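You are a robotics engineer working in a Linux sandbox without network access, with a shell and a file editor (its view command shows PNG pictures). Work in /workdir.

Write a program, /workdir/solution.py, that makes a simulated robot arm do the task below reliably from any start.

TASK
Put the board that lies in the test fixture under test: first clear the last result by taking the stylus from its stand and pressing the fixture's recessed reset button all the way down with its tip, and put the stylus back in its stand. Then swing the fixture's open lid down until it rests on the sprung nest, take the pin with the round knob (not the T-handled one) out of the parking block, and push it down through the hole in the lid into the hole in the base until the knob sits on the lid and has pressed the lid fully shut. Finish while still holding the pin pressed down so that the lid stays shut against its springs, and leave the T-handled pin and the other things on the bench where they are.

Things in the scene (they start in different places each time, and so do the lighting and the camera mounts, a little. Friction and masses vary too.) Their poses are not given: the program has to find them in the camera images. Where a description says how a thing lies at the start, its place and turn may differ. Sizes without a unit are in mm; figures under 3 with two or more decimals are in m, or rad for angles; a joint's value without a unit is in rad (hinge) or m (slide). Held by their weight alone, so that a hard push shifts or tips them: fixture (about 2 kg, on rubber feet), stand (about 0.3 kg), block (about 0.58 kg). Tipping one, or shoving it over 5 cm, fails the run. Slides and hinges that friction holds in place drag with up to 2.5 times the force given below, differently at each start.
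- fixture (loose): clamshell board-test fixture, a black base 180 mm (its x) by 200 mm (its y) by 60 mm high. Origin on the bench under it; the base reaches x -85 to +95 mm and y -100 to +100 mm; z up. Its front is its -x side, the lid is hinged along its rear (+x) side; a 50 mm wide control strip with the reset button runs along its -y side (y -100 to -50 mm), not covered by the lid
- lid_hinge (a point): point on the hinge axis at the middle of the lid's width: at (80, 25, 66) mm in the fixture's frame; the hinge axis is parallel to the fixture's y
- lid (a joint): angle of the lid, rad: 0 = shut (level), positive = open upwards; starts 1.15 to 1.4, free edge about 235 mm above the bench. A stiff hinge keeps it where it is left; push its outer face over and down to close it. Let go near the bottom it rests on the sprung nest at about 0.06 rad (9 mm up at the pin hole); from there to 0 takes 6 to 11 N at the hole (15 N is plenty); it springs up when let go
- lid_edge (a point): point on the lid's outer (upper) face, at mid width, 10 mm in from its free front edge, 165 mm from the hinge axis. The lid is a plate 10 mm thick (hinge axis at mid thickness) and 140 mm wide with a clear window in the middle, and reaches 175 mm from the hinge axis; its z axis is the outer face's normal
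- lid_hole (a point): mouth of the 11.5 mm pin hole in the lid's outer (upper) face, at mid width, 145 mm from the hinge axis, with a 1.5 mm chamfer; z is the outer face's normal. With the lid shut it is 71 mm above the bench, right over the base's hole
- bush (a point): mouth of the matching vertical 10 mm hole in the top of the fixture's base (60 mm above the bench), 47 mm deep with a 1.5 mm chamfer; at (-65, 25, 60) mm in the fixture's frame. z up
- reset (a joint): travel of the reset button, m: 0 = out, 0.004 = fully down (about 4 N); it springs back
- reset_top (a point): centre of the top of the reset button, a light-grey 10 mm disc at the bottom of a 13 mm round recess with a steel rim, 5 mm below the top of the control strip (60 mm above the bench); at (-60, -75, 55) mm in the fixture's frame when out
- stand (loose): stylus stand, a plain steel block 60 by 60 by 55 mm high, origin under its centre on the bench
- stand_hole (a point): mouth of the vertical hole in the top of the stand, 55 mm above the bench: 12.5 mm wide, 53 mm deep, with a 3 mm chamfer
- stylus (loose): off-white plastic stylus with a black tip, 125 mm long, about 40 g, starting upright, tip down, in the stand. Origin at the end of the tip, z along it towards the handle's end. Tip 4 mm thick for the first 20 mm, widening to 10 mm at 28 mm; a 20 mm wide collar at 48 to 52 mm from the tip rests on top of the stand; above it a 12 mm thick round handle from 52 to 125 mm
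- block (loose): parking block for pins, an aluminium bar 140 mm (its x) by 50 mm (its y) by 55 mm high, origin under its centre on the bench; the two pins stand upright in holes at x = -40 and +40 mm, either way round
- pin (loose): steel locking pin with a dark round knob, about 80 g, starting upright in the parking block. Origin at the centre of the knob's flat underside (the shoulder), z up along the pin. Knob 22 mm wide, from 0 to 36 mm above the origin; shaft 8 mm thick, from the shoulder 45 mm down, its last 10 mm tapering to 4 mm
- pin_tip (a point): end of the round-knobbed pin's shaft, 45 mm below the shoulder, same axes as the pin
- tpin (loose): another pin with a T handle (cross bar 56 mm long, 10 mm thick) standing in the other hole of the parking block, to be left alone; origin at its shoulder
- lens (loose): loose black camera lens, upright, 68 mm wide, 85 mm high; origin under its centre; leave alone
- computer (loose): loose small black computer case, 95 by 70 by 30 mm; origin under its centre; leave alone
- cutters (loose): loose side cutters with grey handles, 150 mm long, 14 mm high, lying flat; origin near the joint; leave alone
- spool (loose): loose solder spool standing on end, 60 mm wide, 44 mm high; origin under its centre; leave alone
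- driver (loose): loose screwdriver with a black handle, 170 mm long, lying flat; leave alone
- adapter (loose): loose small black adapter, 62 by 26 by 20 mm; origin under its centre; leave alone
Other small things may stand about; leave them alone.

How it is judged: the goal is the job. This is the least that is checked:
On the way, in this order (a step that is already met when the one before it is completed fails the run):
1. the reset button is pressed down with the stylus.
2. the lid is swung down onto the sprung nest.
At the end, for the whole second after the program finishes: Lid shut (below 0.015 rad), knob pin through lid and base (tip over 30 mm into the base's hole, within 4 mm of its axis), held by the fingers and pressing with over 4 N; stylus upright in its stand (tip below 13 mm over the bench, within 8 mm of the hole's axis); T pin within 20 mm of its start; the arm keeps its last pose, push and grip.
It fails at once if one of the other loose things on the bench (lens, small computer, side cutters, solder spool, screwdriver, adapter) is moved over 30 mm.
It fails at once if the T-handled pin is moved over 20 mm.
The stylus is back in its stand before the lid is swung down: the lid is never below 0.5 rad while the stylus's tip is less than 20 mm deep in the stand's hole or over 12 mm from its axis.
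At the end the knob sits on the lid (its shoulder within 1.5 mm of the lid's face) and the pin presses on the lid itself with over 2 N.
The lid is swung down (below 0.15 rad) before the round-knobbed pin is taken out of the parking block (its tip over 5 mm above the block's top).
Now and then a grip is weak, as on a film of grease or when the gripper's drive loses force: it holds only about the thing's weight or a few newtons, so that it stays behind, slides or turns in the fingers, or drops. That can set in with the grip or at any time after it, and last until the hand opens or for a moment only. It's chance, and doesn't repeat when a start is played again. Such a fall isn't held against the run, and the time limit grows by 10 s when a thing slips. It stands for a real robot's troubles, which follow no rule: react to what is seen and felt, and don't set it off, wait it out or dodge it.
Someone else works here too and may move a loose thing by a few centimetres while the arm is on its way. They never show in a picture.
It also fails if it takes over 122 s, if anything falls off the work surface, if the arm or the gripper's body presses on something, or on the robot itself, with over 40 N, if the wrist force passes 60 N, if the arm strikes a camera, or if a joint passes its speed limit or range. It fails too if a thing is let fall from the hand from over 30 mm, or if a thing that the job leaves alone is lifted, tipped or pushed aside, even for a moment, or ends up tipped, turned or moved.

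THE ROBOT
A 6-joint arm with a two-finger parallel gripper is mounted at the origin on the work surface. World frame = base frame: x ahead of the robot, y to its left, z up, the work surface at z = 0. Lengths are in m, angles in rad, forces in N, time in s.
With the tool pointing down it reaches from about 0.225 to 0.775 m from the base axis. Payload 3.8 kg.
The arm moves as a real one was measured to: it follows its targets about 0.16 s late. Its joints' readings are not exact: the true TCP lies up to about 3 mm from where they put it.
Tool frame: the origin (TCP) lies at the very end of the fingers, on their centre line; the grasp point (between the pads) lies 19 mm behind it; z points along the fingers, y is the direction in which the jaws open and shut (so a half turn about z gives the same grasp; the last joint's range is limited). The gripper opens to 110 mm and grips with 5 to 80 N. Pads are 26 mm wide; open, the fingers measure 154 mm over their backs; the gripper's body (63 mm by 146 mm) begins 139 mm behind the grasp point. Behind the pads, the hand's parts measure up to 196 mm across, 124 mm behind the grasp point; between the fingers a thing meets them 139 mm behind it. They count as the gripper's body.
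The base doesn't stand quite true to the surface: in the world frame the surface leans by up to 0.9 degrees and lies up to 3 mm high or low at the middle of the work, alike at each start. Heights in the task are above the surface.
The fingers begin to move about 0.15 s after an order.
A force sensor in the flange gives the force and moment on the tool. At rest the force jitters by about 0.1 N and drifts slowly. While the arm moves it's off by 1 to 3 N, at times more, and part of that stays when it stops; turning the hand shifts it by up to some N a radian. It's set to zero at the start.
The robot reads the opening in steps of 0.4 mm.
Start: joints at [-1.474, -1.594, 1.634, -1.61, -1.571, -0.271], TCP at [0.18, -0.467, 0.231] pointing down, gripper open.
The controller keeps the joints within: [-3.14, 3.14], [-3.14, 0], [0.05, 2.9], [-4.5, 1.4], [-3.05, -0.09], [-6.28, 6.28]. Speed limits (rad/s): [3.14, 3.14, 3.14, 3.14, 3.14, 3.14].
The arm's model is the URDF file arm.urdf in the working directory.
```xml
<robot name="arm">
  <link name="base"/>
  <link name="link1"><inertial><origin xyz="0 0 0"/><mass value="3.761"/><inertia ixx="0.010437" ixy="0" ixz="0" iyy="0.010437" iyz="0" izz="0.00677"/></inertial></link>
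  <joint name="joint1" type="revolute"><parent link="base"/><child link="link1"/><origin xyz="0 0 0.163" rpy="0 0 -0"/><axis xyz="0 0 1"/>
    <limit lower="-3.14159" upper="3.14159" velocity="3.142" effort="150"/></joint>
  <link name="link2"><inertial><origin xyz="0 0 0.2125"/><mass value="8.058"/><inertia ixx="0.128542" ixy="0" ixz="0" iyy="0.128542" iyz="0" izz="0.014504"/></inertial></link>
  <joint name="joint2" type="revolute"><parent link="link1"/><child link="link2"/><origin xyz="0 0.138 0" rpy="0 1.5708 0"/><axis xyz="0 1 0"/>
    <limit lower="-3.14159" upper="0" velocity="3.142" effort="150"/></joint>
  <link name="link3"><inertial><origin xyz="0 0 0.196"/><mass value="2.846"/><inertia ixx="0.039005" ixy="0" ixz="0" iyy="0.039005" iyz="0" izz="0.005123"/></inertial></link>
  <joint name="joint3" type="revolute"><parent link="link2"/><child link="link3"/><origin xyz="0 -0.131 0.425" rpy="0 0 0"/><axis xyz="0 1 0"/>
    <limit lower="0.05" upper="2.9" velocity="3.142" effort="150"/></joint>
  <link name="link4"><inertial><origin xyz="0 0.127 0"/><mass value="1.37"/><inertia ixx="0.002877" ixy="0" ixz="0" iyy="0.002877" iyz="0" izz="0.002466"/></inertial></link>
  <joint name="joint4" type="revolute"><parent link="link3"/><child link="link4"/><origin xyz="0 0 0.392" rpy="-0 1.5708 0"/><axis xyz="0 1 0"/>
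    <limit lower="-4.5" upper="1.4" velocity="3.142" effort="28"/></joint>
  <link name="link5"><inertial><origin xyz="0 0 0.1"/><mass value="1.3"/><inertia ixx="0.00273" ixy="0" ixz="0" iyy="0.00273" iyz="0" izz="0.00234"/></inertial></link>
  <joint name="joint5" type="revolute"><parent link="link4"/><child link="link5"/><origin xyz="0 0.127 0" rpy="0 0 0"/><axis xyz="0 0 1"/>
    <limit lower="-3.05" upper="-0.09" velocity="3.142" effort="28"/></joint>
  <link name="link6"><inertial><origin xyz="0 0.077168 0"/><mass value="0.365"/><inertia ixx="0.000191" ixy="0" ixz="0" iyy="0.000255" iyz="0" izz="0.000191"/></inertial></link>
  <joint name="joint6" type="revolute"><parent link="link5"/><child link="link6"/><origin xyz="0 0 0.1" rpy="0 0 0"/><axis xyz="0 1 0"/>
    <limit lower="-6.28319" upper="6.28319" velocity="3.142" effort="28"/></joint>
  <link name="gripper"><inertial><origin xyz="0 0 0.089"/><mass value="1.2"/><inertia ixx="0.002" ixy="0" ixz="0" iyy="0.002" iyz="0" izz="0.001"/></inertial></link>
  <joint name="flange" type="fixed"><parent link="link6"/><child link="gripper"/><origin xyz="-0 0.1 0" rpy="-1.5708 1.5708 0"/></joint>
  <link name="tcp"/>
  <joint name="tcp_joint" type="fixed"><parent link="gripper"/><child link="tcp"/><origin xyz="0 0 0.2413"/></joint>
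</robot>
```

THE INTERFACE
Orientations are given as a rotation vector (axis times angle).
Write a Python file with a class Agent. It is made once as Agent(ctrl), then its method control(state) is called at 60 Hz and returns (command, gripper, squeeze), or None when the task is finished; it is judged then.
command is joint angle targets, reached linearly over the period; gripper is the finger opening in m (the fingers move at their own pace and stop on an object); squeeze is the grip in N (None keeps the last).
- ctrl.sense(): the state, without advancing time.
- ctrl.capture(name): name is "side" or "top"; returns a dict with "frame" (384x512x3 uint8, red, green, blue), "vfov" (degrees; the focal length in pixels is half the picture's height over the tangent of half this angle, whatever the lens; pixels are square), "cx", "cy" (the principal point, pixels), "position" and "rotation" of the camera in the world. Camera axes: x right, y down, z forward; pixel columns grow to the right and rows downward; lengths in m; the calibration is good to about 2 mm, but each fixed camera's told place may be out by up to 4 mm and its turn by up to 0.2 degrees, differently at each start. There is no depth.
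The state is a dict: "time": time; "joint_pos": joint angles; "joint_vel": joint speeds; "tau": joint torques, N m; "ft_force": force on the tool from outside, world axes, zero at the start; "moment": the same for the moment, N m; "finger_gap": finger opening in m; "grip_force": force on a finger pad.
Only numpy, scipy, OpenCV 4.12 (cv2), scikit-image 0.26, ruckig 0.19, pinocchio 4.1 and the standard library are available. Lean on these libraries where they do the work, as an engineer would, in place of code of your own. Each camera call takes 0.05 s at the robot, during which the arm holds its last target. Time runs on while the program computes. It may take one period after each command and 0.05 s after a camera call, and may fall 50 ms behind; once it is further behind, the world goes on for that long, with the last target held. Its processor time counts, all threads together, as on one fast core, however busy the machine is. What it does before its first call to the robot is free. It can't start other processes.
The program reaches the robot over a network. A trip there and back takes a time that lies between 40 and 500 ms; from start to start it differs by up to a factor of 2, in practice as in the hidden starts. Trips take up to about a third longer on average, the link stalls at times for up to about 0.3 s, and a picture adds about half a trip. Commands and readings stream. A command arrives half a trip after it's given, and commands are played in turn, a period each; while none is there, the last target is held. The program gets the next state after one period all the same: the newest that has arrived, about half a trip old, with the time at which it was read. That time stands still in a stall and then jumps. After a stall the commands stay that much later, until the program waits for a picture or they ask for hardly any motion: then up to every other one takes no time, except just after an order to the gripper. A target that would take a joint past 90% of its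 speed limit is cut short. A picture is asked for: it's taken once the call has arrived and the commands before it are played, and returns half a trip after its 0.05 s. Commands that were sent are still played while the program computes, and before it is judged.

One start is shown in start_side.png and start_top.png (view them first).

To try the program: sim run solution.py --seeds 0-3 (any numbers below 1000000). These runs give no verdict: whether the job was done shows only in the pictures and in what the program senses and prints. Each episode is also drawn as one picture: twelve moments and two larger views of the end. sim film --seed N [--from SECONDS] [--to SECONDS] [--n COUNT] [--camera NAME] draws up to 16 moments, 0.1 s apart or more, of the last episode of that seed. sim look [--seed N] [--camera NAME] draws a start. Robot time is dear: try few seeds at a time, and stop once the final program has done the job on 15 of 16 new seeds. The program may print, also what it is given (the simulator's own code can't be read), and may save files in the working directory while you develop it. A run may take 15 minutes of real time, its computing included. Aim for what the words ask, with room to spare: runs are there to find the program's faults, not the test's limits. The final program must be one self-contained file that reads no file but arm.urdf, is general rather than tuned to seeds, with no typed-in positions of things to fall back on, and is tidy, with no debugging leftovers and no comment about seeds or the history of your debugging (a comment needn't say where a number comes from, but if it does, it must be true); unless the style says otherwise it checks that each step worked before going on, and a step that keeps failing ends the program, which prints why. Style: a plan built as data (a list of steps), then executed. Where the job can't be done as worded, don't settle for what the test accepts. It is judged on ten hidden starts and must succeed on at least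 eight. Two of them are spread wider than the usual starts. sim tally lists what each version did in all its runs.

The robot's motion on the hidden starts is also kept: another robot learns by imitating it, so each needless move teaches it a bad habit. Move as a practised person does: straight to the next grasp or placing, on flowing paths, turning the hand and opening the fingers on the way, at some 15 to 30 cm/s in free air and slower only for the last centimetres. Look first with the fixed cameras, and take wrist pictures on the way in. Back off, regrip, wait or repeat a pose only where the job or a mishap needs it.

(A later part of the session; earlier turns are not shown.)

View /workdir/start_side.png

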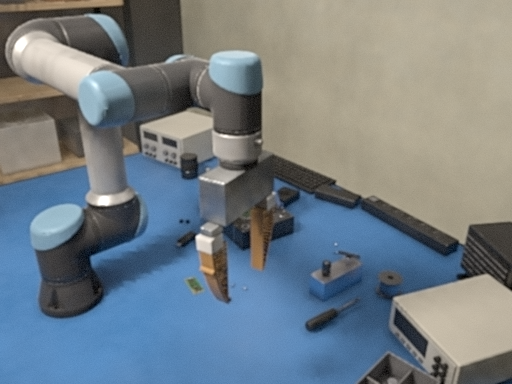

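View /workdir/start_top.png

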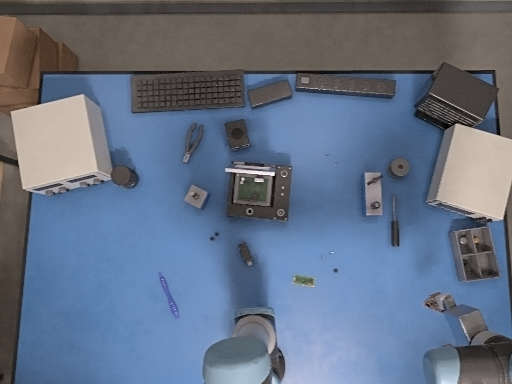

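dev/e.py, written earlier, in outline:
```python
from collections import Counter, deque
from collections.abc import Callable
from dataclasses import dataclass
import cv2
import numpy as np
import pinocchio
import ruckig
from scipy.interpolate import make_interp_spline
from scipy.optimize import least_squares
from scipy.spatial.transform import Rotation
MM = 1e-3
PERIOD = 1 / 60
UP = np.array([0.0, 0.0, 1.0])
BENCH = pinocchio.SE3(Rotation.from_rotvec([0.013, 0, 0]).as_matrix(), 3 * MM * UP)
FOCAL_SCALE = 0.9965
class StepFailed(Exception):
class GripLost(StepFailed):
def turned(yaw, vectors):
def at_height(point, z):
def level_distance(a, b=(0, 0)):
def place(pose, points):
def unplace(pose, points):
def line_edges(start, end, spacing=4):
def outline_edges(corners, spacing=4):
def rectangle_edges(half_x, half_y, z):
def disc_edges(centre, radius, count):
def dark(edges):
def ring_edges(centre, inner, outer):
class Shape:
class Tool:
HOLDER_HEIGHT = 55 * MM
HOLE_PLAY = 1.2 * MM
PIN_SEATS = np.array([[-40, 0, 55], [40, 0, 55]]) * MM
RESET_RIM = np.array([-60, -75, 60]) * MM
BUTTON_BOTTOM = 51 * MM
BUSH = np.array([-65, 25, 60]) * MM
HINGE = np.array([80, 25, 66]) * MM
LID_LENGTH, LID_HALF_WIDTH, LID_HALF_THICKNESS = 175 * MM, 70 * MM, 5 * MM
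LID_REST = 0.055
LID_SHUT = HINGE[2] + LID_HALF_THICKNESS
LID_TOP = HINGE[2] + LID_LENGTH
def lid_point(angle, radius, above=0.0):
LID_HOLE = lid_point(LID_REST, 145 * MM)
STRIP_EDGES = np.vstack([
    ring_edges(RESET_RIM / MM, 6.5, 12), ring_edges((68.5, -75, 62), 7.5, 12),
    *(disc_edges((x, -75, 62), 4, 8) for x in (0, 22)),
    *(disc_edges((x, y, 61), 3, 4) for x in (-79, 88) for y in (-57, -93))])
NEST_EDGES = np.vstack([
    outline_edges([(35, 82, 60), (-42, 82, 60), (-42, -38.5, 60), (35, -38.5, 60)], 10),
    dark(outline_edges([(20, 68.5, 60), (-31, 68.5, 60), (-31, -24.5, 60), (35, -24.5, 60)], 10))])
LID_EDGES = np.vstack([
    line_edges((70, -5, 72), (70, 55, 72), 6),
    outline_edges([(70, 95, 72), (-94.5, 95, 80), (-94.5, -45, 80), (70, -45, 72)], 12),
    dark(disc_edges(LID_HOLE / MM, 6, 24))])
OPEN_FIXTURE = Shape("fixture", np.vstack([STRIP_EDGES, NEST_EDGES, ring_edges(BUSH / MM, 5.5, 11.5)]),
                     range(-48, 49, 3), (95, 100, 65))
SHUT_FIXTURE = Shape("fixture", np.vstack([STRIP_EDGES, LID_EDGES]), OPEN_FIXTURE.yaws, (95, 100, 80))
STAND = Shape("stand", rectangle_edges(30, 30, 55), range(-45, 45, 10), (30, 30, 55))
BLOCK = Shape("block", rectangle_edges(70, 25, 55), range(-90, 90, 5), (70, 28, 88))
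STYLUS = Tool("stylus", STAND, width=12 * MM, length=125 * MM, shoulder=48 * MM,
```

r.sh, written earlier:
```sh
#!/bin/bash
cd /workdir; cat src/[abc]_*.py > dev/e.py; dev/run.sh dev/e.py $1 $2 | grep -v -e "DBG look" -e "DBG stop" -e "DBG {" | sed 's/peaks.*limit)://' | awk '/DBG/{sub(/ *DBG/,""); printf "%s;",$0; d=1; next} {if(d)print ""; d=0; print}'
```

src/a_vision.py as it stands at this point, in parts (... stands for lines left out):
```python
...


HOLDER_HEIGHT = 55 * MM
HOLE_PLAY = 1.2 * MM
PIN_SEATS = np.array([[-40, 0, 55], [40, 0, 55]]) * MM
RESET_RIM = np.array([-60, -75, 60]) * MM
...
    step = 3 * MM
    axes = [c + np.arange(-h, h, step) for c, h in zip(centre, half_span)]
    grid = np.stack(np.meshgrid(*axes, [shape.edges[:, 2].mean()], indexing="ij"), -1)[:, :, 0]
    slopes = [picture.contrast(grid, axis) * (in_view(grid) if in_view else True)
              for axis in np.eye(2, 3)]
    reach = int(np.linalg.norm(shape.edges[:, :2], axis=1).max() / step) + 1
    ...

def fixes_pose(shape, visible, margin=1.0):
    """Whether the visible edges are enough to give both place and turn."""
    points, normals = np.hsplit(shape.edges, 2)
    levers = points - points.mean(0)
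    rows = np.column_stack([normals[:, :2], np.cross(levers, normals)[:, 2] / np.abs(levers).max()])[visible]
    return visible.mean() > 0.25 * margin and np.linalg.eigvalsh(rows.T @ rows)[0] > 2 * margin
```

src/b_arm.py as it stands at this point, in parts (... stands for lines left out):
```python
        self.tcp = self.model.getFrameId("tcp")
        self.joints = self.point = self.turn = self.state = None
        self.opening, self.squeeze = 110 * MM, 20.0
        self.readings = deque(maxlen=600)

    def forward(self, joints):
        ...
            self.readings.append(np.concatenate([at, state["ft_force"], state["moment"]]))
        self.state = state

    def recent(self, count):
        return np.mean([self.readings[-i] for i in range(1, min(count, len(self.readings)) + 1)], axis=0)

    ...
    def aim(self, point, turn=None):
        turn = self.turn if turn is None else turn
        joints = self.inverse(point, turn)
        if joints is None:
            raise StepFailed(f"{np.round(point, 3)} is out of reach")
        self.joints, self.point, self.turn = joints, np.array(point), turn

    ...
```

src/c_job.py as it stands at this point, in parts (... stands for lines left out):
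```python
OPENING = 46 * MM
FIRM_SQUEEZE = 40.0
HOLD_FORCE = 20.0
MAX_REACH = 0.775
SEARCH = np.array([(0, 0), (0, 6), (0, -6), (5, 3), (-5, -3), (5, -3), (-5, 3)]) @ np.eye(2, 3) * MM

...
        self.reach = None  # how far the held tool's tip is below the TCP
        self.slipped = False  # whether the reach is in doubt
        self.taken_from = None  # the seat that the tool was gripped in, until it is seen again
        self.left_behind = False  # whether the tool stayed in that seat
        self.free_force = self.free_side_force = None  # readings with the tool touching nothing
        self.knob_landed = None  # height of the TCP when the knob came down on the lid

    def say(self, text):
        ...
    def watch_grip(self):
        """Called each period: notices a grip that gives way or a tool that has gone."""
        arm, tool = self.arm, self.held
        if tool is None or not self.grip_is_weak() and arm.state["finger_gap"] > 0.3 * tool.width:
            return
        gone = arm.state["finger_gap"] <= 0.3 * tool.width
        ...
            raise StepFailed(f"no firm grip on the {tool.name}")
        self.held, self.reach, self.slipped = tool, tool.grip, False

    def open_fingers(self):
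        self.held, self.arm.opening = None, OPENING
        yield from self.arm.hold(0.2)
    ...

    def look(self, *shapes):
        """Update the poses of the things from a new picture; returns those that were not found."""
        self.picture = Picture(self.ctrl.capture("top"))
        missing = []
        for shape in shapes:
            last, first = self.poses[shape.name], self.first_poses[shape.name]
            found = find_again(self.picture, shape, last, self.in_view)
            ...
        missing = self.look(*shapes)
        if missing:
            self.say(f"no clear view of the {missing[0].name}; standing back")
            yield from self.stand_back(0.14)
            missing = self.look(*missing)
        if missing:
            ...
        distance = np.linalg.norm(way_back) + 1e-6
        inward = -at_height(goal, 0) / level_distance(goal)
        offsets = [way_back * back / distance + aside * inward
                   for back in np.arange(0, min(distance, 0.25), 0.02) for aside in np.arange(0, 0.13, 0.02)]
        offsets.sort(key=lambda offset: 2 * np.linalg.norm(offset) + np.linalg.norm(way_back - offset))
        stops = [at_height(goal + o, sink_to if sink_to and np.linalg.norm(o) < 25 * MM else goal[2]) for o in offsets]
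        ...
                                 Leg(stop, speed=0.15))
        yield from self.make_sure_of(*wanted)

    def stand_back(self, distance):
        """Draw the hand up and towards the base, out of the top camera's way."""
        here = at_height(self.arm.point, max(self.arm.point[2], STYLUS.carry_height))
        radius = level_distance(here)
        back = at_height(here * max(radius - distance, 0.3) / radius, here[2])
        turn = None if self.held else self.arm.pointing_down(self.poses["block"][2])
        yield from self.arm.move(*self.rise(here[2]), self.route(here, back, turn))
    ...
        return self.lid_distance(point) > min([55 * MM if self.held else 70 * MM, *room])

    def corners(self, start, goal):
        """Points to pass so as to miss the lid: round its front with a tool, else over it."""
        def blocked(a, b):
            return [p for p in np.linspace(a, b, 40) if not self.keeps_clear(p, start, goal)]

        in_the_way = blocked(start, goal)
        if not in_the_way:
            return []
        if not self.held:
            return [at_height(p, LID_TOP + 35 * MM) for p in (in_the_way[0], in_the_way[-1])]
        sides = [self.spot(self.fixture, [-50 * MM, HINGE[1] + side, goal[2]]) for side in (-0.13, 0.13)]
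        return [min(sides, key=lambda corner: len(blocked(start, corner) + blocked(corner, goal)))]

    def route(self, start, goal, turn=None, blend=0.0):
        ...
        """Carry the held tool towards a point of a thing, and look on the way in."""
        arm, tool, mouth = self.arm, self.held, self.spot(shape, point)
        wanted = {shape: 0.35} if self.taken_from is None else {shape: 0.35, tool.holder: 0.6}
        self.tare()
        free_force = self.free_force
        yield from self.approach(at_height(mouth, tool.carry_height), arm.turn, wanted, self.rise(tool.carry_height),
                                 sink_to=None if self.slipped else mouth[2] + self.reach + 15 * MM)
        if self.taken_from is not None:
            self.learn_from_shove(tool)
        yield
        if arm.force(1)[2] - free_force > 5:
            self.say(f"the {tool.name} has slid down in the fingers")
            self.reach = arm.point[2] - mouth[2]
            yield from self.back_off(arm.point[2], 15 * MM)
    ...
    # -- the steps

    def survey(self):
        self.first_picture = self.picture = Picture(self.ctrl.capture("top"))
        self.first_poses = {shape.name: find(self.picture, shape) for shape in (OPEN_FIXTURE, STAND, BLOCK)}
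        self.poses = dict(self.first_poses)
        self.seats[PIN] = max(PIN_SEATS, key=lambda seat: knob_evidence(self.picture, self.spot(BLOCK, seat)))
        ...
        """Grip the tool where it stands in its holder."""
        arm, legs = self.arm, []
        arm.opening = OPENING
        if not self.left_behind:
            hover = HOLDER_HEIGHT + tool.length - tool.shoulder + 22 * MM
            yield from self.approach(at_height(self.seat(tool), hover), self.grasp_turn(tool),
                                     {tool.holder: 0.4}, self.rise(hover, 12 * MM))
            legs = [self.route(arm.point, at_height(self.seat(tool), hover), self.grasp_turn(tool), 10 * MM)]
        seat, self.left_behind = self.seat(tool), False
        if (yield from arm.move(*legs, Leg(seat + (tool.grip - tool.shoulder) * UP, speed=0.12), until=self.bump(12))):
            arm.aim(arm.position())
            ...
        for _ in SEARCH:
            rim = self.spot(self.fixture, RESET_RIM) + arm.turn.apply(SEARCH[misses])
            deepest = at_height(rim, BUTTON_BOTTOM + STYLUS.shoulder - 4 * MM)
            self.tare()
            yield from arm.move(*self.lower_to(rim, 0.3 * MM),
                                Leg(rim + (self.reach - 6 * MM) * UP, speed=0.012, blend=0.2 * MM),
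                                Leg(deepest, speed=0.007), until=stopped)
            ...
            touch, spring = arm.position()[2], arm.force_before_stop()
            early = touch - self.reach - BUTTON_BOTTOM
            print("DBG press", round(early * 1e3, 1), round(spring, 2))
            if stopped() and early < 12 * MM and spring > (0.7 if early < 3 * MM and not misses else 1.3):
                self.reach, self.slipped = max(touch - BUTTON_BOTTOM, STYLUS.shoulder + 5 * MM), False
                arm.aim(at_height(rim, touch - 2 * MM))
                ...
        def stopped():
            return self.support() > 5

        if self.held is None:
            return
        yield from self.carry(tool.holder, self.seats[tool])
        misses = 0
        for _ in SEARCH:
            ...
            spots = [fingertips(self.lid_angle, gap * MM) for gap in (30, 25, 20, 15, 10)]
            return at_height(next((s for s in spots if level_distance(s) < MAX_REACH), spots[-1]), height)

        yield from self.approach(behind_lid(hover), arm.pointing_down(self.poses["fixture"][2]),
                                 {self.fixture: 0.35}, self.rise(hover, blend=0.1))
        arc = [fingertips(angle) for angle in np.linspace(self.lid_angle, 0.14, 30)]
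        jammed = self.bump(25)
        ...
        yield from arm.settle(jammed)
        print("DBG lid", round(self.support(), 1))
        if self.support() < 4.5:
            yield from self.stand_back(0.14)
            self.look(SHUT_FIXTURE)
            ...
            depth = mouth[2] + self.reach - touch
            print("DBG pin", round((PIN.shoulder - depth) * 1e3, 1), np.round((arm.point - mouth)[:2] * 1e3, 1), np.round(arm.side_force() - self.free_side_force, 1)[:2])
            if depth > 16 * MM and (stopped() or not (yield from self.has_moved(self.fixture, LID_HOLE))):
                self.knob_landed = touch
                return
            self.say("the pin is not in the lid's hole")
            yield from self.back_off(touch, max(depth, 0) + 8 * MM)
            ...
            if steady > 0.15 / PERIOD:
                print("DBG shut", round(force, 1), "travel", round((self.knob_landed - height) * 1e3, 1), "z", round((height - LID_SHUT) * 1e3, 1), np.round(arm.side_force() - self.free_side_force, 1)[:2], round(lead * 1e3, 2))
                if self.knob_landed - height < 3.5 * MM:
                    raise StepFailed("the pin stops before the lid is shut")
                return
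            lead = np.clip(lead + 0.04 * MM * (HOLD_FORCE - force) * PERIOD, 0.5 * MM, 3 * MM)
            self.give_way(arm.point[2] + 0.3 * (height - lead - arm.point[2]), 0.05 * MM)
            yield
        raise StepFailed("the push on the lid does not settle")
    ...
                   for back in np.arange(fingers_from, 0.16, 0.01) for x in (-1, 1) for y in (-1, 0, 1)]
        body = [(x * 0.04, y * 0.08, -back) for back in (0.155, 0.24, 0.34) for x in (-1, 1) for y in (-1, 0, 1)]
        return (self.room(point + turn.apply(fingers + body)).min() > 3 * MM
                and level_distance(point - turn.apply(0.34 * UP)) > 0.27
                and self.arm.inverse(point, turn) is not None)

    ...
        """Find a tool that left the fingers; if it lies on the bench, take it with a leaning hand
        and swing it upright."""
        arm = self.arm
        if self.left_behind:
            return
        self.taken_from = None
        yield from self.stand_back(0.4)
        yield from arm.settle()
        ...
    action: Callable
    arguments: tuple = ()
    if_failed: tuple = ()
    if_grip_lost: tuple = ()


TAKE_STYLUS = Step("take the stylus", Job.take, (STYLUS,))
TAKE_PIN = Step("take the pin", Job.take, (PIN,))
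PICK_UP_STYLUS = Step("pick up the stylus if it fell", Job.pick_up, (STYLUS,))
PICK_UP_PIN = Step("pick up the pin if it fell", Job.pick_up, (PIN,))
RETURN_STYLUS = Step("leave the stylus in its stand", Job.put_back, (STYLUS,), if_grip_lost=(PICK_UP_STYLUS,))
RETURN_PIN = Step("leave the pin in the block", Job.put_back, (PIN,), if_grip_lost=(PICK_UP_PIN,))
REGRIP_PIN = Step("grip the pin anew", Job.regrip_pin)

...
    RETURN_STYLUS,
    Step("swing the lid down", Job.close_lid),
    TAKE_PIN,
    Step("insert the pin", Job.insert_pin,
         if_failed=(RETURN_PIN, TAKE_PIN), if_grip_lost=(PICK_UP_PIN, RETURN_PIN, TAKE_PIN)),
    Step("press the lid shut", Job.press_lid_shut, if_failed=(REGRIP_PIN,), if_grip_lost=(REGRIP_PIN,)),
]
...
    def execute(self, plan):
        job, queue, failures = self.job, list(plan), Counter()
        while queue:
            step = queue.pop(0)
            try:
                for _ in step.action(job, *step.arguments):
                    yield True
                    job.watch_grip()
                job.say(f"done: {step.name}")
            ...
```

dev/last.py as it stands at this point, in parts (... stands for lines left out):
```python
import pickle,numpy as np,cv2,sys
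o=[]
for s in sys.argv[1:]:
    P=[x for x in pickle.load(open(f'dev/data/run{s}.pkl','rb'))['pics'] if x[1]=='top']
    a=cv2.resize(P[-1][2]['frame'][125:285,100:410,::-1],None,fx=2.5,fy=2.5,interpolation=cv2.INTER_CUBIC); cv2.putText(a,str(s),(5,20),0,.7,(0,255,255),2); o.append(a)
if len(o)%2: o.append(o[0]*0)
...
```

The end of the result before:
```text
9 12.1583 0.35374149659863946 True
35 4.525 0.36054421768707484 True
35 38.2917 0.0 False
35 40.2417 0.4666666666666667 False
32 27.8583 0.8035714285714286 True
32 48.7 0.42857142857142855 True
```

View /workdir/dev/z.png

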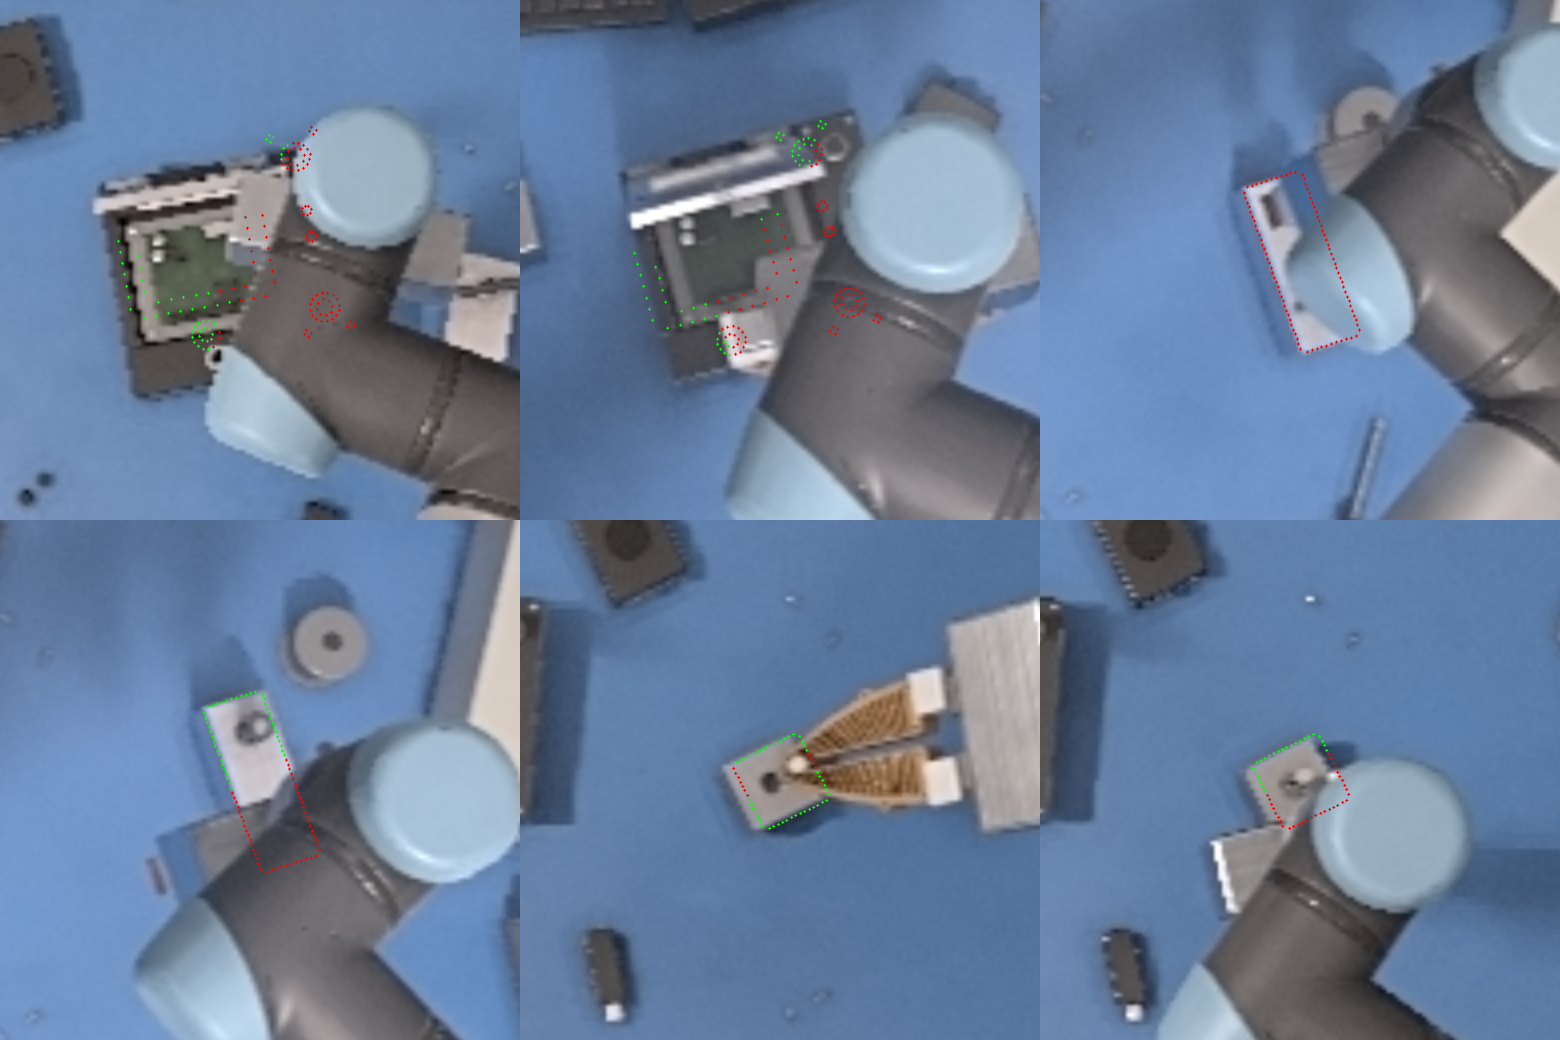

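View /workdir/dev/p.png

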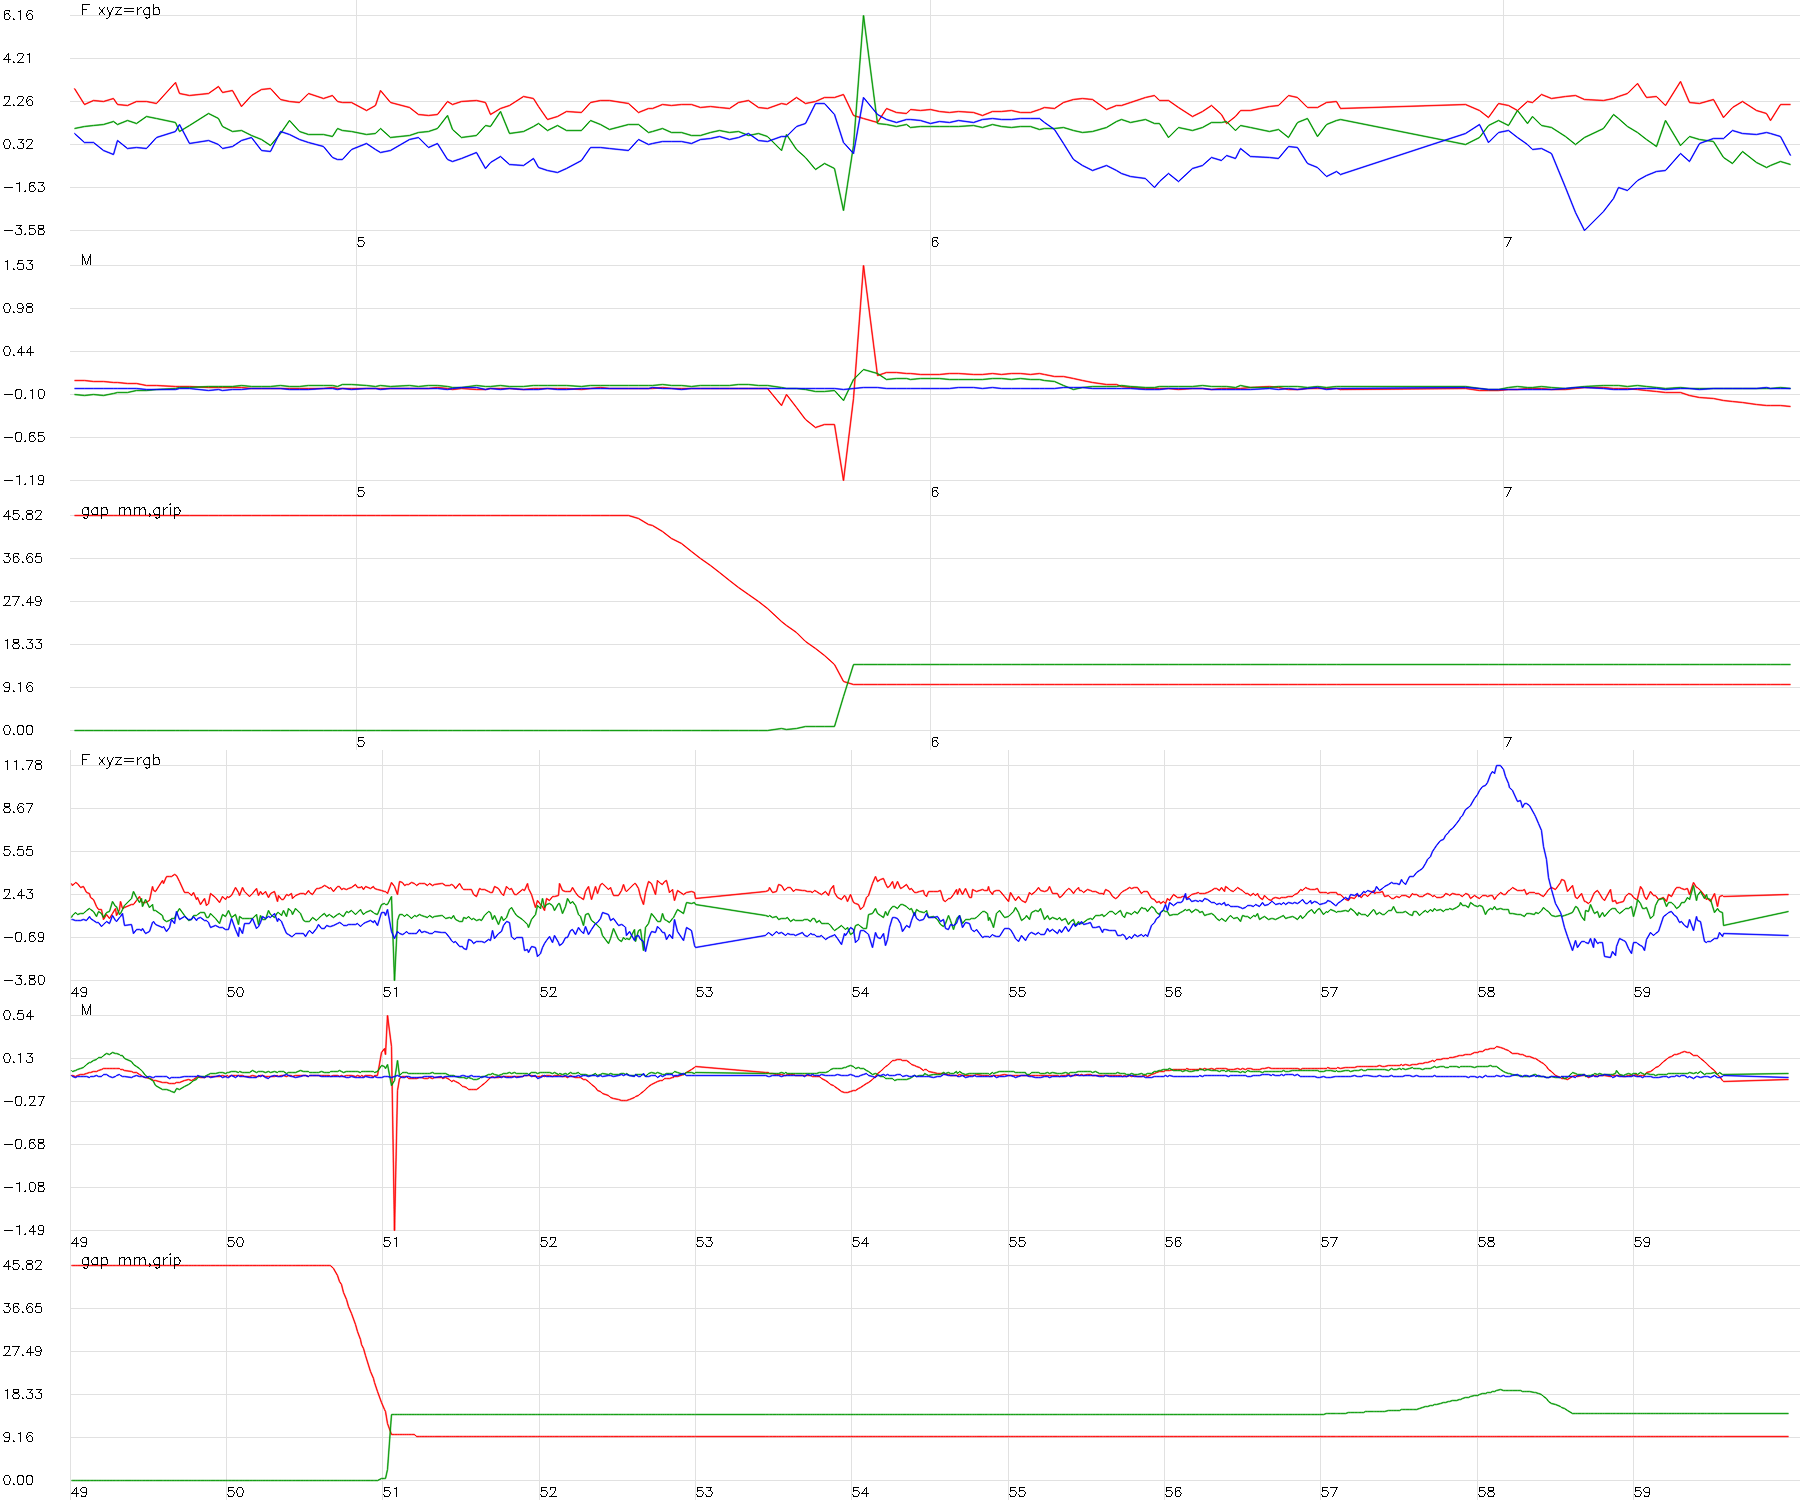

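```bash
cd /workdir; python3 - <<'E'
def between(s,a,b,new):
    i=s.index(a); j=s.index(b,i) if b else len(s); return s[:i]+new+s[j:]
def rep(a,b):
    global s
    assert a in s,a
    s=s.replace(a,b)
s=open('src/a_vision.py').read()
s=between(s,"    points, normals = np.hsplit(shape.edges, 2)\n    levers","\n\ndef find(",'''    if visible.mean() < 0.25 * margin:
        return False
    points, normals = np.hsplit(shape.edges[visible], 2)
    rows = np.column_stack([normals[:, :2], np.cross(points - points.mean(0), normals)[:, 2] / (shape.box[1] * MM)])
    return np.linalg.eigvalsh(rows.T @ rows)[0] > 2 * margin
''')
rep("HOLE_PLAY = 1.2 * MM","HOLE_PLAY = 0.7 * MM  # what a tool usually shifts in its hole before the holder moves")
rep("in_view(grid) if in_view else True","in_view(grid) if in_view else 1")
open('src/a_vision.py','w').write(s)
s=open('src/b_arm.py').read()
rep('''    def recent(''','''    def start_afresh(self, state):
        """Keep only this reading, so that older ones from a move do not enter the averages."""
        self.update(state)
        self.readings = deque([self.readings[-1]], self.readings.maxlen)

    def recent(''')
rep("        self.readings = deque(maxlen=600)","        self.readings = deque(maxlen=600)  # rows of TCP position, force and moment")
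open('src/b_arm.py','w').write(s)
s=open('src/c_job.py').read()
rep("        self.left_behind = False  # whether the tool stayed in that seat\n","        self.left_behind = None  # a tool that slid out of the fingers while in its holder\n        self.force_at_grip = None\n")
rep("        self.knob_landed = None  #","        self.pin_in_lid = False\n        self.knob_landed = None  #")
s=between(s,"        if tool is None or not self.grip_is_weak()","    def open_fingers",'''        if tool is None:
            return

        def tip_is_in(mouth):
            return level_distance(arm.position(), mouth) < 6 * MM and arm.position()[2] - tool.length < mouth[2] - 5 * MM

        if arm.state["finger_gap"] < 0.3 * tool.width:
            self.left_behind = tool if tip_is_in(self.seat(tool)) else None
            self.pin_in_lid = self.pin_in_lid or (tool is PIN and tip_is_in(self.spot(self.fixture, LID_HOLE)))
            self.held, arm.opening = None, OPENING
            raise GripLost(f"the {tool.name} slipped out of the fingers")
        if not self.grip_is_weak():
            return
        if self.taken_from is not None and arm.point[2] - tool.grip + tool.shoulder < HOLDER_HEIGHT + 22 * MM:
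            self.left_behind, self.held, arm.opening = tool, None, OPENING
            raise GripLost(f"the grip on the {tool.name} is weak")
        if not self.slipped:
            self.slipped = True
            self.say(f"the grip on the {tool.name} gave way; it may have slid")

    def close_fingers(self, tool, squeeze):
        """Close gently, so as not to knock the tool, and check that it is between the pads."""
        arm = self.arm
        arm.squeeze = squeeze
        yield from arm.hold(1.0, lambda: arm.state["finger_gap"] > tool.width + 4 * MM)
        while arm.opening > tool.width - 5 * MM:
            arm.opening -= (0.14 if arm.opening > tool.width + 10 * MM else 0.06) * PERIOD
            yield
        arm.opening = 0.0
        firm = yield from arm.hold(1.2, lambda: arm.state["grip_force"] > 0.8 * squeeze
                                   and arm.state["finger_gap"] < tool.width + MM)
        if not firm or arm.state["finger_gap"] < 0.4 * tool.width:
            yield from self.open_fingers()
            raise StepFailed(f"no firm grip on the {tool.name}")
        self.held, self.reach, self.slipped = tool, tool.grip, False
        self.force_at_grip = arm.force(15)[2]

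''')
rep('''        self.picture = Picture(self.ctrl.capture("top"))
        missing''','''        self.picture = Picture(self.ctrl.capture("top"))
        self.arm.start_afresh(self.ctrl.sense())
        missing''')
rep("MAX_REACH = 0.775","MIN_REACH, MAX_REACH = 0.28, 0.775")
rep("        if joints is None:\n            return False","        if joints is None or level_distance(point) < MIN_REACH:\n            return False")
rep("np.arange(0, 0.13, 0.02)","np.arange(0, 0.21, 0.02)")
rep("self.stand_back(0.14)","self.stand_back()")
rep("def stand_back(self, distance):","def stand_back(self, distance=0.17):")
rep("max(radius - distance, 0.3)","max(radius - distance, MIN_REACH)")
rep("UP)) > 0.27","UP)) > MIN_REACH")
rep('''"""Points to pass so as to miss the lid: round its front with a tool, else over it."""''','''"""Points to pass so as to miss the base and the lid: round its front with a tool, else over it."""''')
rep('''        if not in_the_way:
            return []
''','''        if not in_the_way:
            nearest = min(np.linspace(start, goal, 40), key=level_distance)
            if level_distance(nearest) > min(MIN_REACH, level_distance(start), level_distance(goal)) - 10 * MM:
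                return []
            return [at_height(nearest * (MIN_REACH + 0.02) / level_distance(nearest), nearest[2])]
''')
rep('''        self.tare()
        free_force = self.free_force
''','')
rep('''        yield
        if arm.force(1)[2] - free_force > 5:''','''        if arm.point[2] < tool.carry_height - 10 * MM and arm.force()[2] - self.force_at_grip > 5.5:''')
rep("        if not self.left_behind:\n            hover","        if self.left_behind is not tool:\n            hover")
rep("self.seat(tool), False","self.seat(tool), None")
rep('''            if stopped() and early < 12 * MM and spring > (0.7 if early < 3 * MM and not misses else 1.3):''','''            springy = spring > (0.7 if early < 3 * MM and not misses else 1.3)
            if stopped() and (early < -5 * MM or (springy and early < 12 * MM)):
                self.say(f"button at its stop, {early / MM:+.1f} mm from the expected height, spring {spring:.1f} N")''')
rep('''        if self.held is None:
            return
        yield from self.carry(tool.holder''','''        yield from self.carry(tool.holder''')
rep('''        yield from self.approach(behind_lid(hover), arm.pointing_down(self.poses["fixture"][2]),
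                                 {self.fixture: 0.35}, self.rise(hover, blend=0.1))''','''        lead = self.rise(hover, blend=np.clip(self.lid_distance(arm.point) - 0.06, 0.015, 0.1))
        yield from self.approach(behind_lid(hover), arm.pointing_down(self.poses["fixture"][2]),
                                 {self.fixture: 0.35}, lead)''')
rep("                self.knob_landed = touch\n","                self.pin_in_lid, self.knob_landed = True, touch\n")
rep('''                    raise StepFailed("the pin stops before the lid is shut")
''','''                    raise StepFailed("the pin stops before the lid is shut")
                self.say(f"lid pressed down {(self.knob_landed - height) / MM:.1f} mm to its stop, held with "
                         f"{force:.0f} N, fingertips {(height - LID_SHUT) / MM:.0f} mm above it")
''')
rep('''        if self.left_behind:
            return
''','''        if self.left_behind is tool:
            return
        if self.pin_in_lid:
            yield from self.regrip_pin()
            return
''')
rep("    if_grip_lost: tuple = ()\n","    if_grip_lost: tuple = ()\n    skip_if: Callable = None\n")
s=between(s,'TAKE_PIN = ','PICK_UP_STYLUS =','TAKE_PIN = Step("take the pin", Job.take, (PIN,), skip_if=lambda job: job.pin_in_lid)\n')
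rep("if_grip_lost=(PICK_UP_STYLUS,))","if_grip_lost=(PICK_UP_STYLUS,),\n                     skip_if=lambda job: job.held is None)")
rep("if_grip_lost=(PICK_UP_PIN,))","if_grip_lost=(PICK_UP_PIN,),\n                  skip_if=lambda job: job.held is None or job.pin_in_lid)")
rep('Job.insert_pin,\n','Job.insert_pin, skip_if=lambda job: job.pin_in_lid,\n')
rep("            step = queue.pop(0)\n","            step = queue.pop(0)\n            if step.skip_if and step.skip_if(job):\n                continue\n")
open('src/c_job.py','w').write(s)
E
cat > dev/drop2.py <<'E'

_A0 = Agent
class Agent(_A0):
    n = 0
    def execute(s, plan): yield from super().execute(plan[:1] + plan[4:])
    def control(s, st):
        r = super().control(st)
        if r and (s.n or s.job.held is PIN and s.job.taken_from is None and s.arm.position()[2] < .142): s.n += 1
        if r and 0 < s.n < 16: return r[0], .025, r[2]
        return r
E
dev/r.sh 32,35,89,98,143,78; dev/r.sh 40 dev/drop2.py; cat > dev/path.py <<'E'
import pickle,numpy as np,cv2,sys
sys.path.insert(0,'dev'); from e import *
o=[]
for s in sys.argv[1:]:
    L=pickle.load(open(f'dev/data/run{s}.pkl','rb')); r=np.array(L['rows']); c=L['pics'][0][2]; p=Picture(c)
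    im=cv2.resize(c['frame'][...,::-1],None,fx=2,fy=2); P=r[:,1:4].copy(); P[:,2]=.06; u=(p.project(P)*2).astype(int)
    for i in range(len(u)-1): cv2.line(im,tuple(u[i].tolist()),tuple(u[i+1].tolist()),(0,int(255*i/len(u)),255),1,cv2.LINE_AA)
    for x in L['pics']: cv2.circle(im,tuple(u[max(np.searchsorted(r[:,0],x[0])-1,0)].tolist()),4,(0,255,0),1)
    o.append(im[200:640,220:860])
cv2.imwrite('dev/z.png',np.vstack([np.hstack(o[i:i+3]) for i in range(0,len(o),3)]))
E
python3 dev/path.py 32 35 89 98 143 78
```

View /workdir/dev/z.png

```text
seed 32: ran (35.68 s, 0.62 s of it while the program computed)
   {'wrist_N': 22.72, 'joint_speed': 0.22}
 shove [-0.8  5. ] bias [ 1.  -5.7]; press -0.5 2.46;
      11.2 s  button at its stop, -0.5 mm from the expected height, spring 2.5 N
 put 0.1 1.5; lid 9.4; shove [0.6 0.2] bias [ 1.  -5.7]; pin -2.0 [-0.5 -0.2] [-1.1 -0.1]; shut 20.5 travel 5.9 z 10.1 [-6.9  0.1] 1.27;
      34.1 s  lid pressed down 5.9 mm to its stop, held with 21 N, fingertips 10 mm above it
seed 35: ran (46.38 s, 0.76 s of it while the program computed)
   {'wrist_N': 26.97, 'joint_speed': 0.39}; upsets: ['fixture was moved 22 mm at 3.4 s']
      10.8 s  no clear view of the fixture; standing back
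      12.8 s  the fixture has been moved
 shove [-0.3  0.4] bias [ 0.6 -0.4]; press -1.5 2.32;
      16.9 s  button at its stop, -1.5 mm from the expected height, spring 2.3 N
 put 0.0 1.5; lid 6.8; shove [0.4 0.2] bias [ 0.6 -0.4]; pin 1.2 [-0.9 -0.7] [-1.6 -0.3]; shut 25.3 travel 9.7 z 9.4 [-7.5  1. ] 1.76;
      44.8 s  lid pressed down 9.7 mm to its stop, held with 25 N, fingertips 9 mm above it
seed 89: ran (39.97 s, 0.62 s of it while the program computed)
   {'wrist_N': 19.64, 'joint_speed': 0.55}; upsets: ['fixture was moved 17 mm at 9.8 s']
      10.9 s  the fixture has been moved
 shove [-0.  -0.1] bias [-0.   0.1]; press -0.6 2.45;
      13.6 s  button at its stop, -0.6 mm from the expected height, spring 2.5 N
 put 0.4 1.3; lid 8.7; shove [ 0.1 -0.3] bias [-0.2  0.3]; pin -2.2 [-0.  0.] [-0.5  0.5]; shut 19.1 travel 6.3 z 9.5 [-5.1  1. ] 1.32;
      38.3 s  lid pressed down 6.3 mm to its stop, held with 19 N, fingertips 9 mm above it
seed 98: ran (40.88 s, 0.64 s of it while the program computed)
   {'wrist_N': 20.41, 'joint_speed': 0.28}; upsets: ['fixture was moved 30 mm at 5.8 s']
       9.5 s  the fixture has been moved
 shove [-0.1 -0. ] bias [0. 0.]; press -0.5 2.66;
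      13.1 s  button at its stop, -0.5 mm from the expected height, spring 2.7 N
 put 0.6 1.5; lid 8.4; shove [-0.2 -0.1] bias [0.  0.1]; pin 0.2 [0.8 0.9] [0.6 1.2]; shut 18.7 travel 7.6 z 10.5 [-5.9  0.7] 1.73;
      39.3 s  lid pressed down 7.6 mm to its stop, held with 19 N, fingertips 11 mm above it
seed 143: ran (35.0 s, 0.6 s of it while the program computed)
   {'wrist_N': 16.66, 'joint_speed': 0.22}
 shove [0.5 0.6] bias [ 0.1 -0.9]; press -1.5 2.91;
      11.4 s  button at its stop, -1.5 mm from the expected height, spring 2.9 N
 put -0.6 1.2; lid 9.9; shove [-0.2  1.2] bias [ 0.1 -1.9]; pin -2.4 [-0. -0.] [-0.6  0. ]; shut 17.4 travel 6.2 z 9.3 [-4.4 -0.3] 1.34;
      33.5 s  lid pressed down 6.2 mm to its stop, held with 17 N, fingertips 9 mm above it
seed 78: ran (43.26 s, 0.67 s of it while the program computed)
   {'wrist_N': 25.79, 'joint_speed': 0.22}; upsets: ['fixture was moved 18 mm at 7.9 s']
       8.5 s  the fixture has been moved
 shove [0.2 0. ] bias [-0.  0.]; press -0.9 2.49;
      11.8 s  button at its stop, -0.9 mm from the expected height, spring 2.5 N
 put -0.5 1.5; lid 8.1;
      26.3 s  no clear view of the block; standing back
      31.1 s  'insert the pin' failed: the grip on the pin is weak
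 shove [-0.  -0.1] bias [-0.   0.1]; pin -0.6 [-0.1 -0. ] [-0.   0.5]; shut 24.8 travel 8.4 z 8.9 [-8.  -0.8] 1.73;
      41.6 s  lid pressed down 8.4 mm to its stop, held with 25 N, fingertips 9 mm above it
6 run
seed 40: ran (23.05 s, 0.66 s of it while the program computed)
   {'wrist_N': 25.67, 'joint_speed': 0.41}
 lid 6.2; shove [-0.  -0.3] bias [-0.1  0.2];
      15.8 s  the grip on the pin gave way; it may have slid
      16.1 s  'insert the pin' failed: the pin slipped out of the fingers
 shut 24.0 travel 8.6 z 7.4 [-8.8  0.4] 1.79;
      21.5 s  lid pressed down 8.6 mm to its stop, held with 24 N, fingertips 7 mm above it
1 run
```

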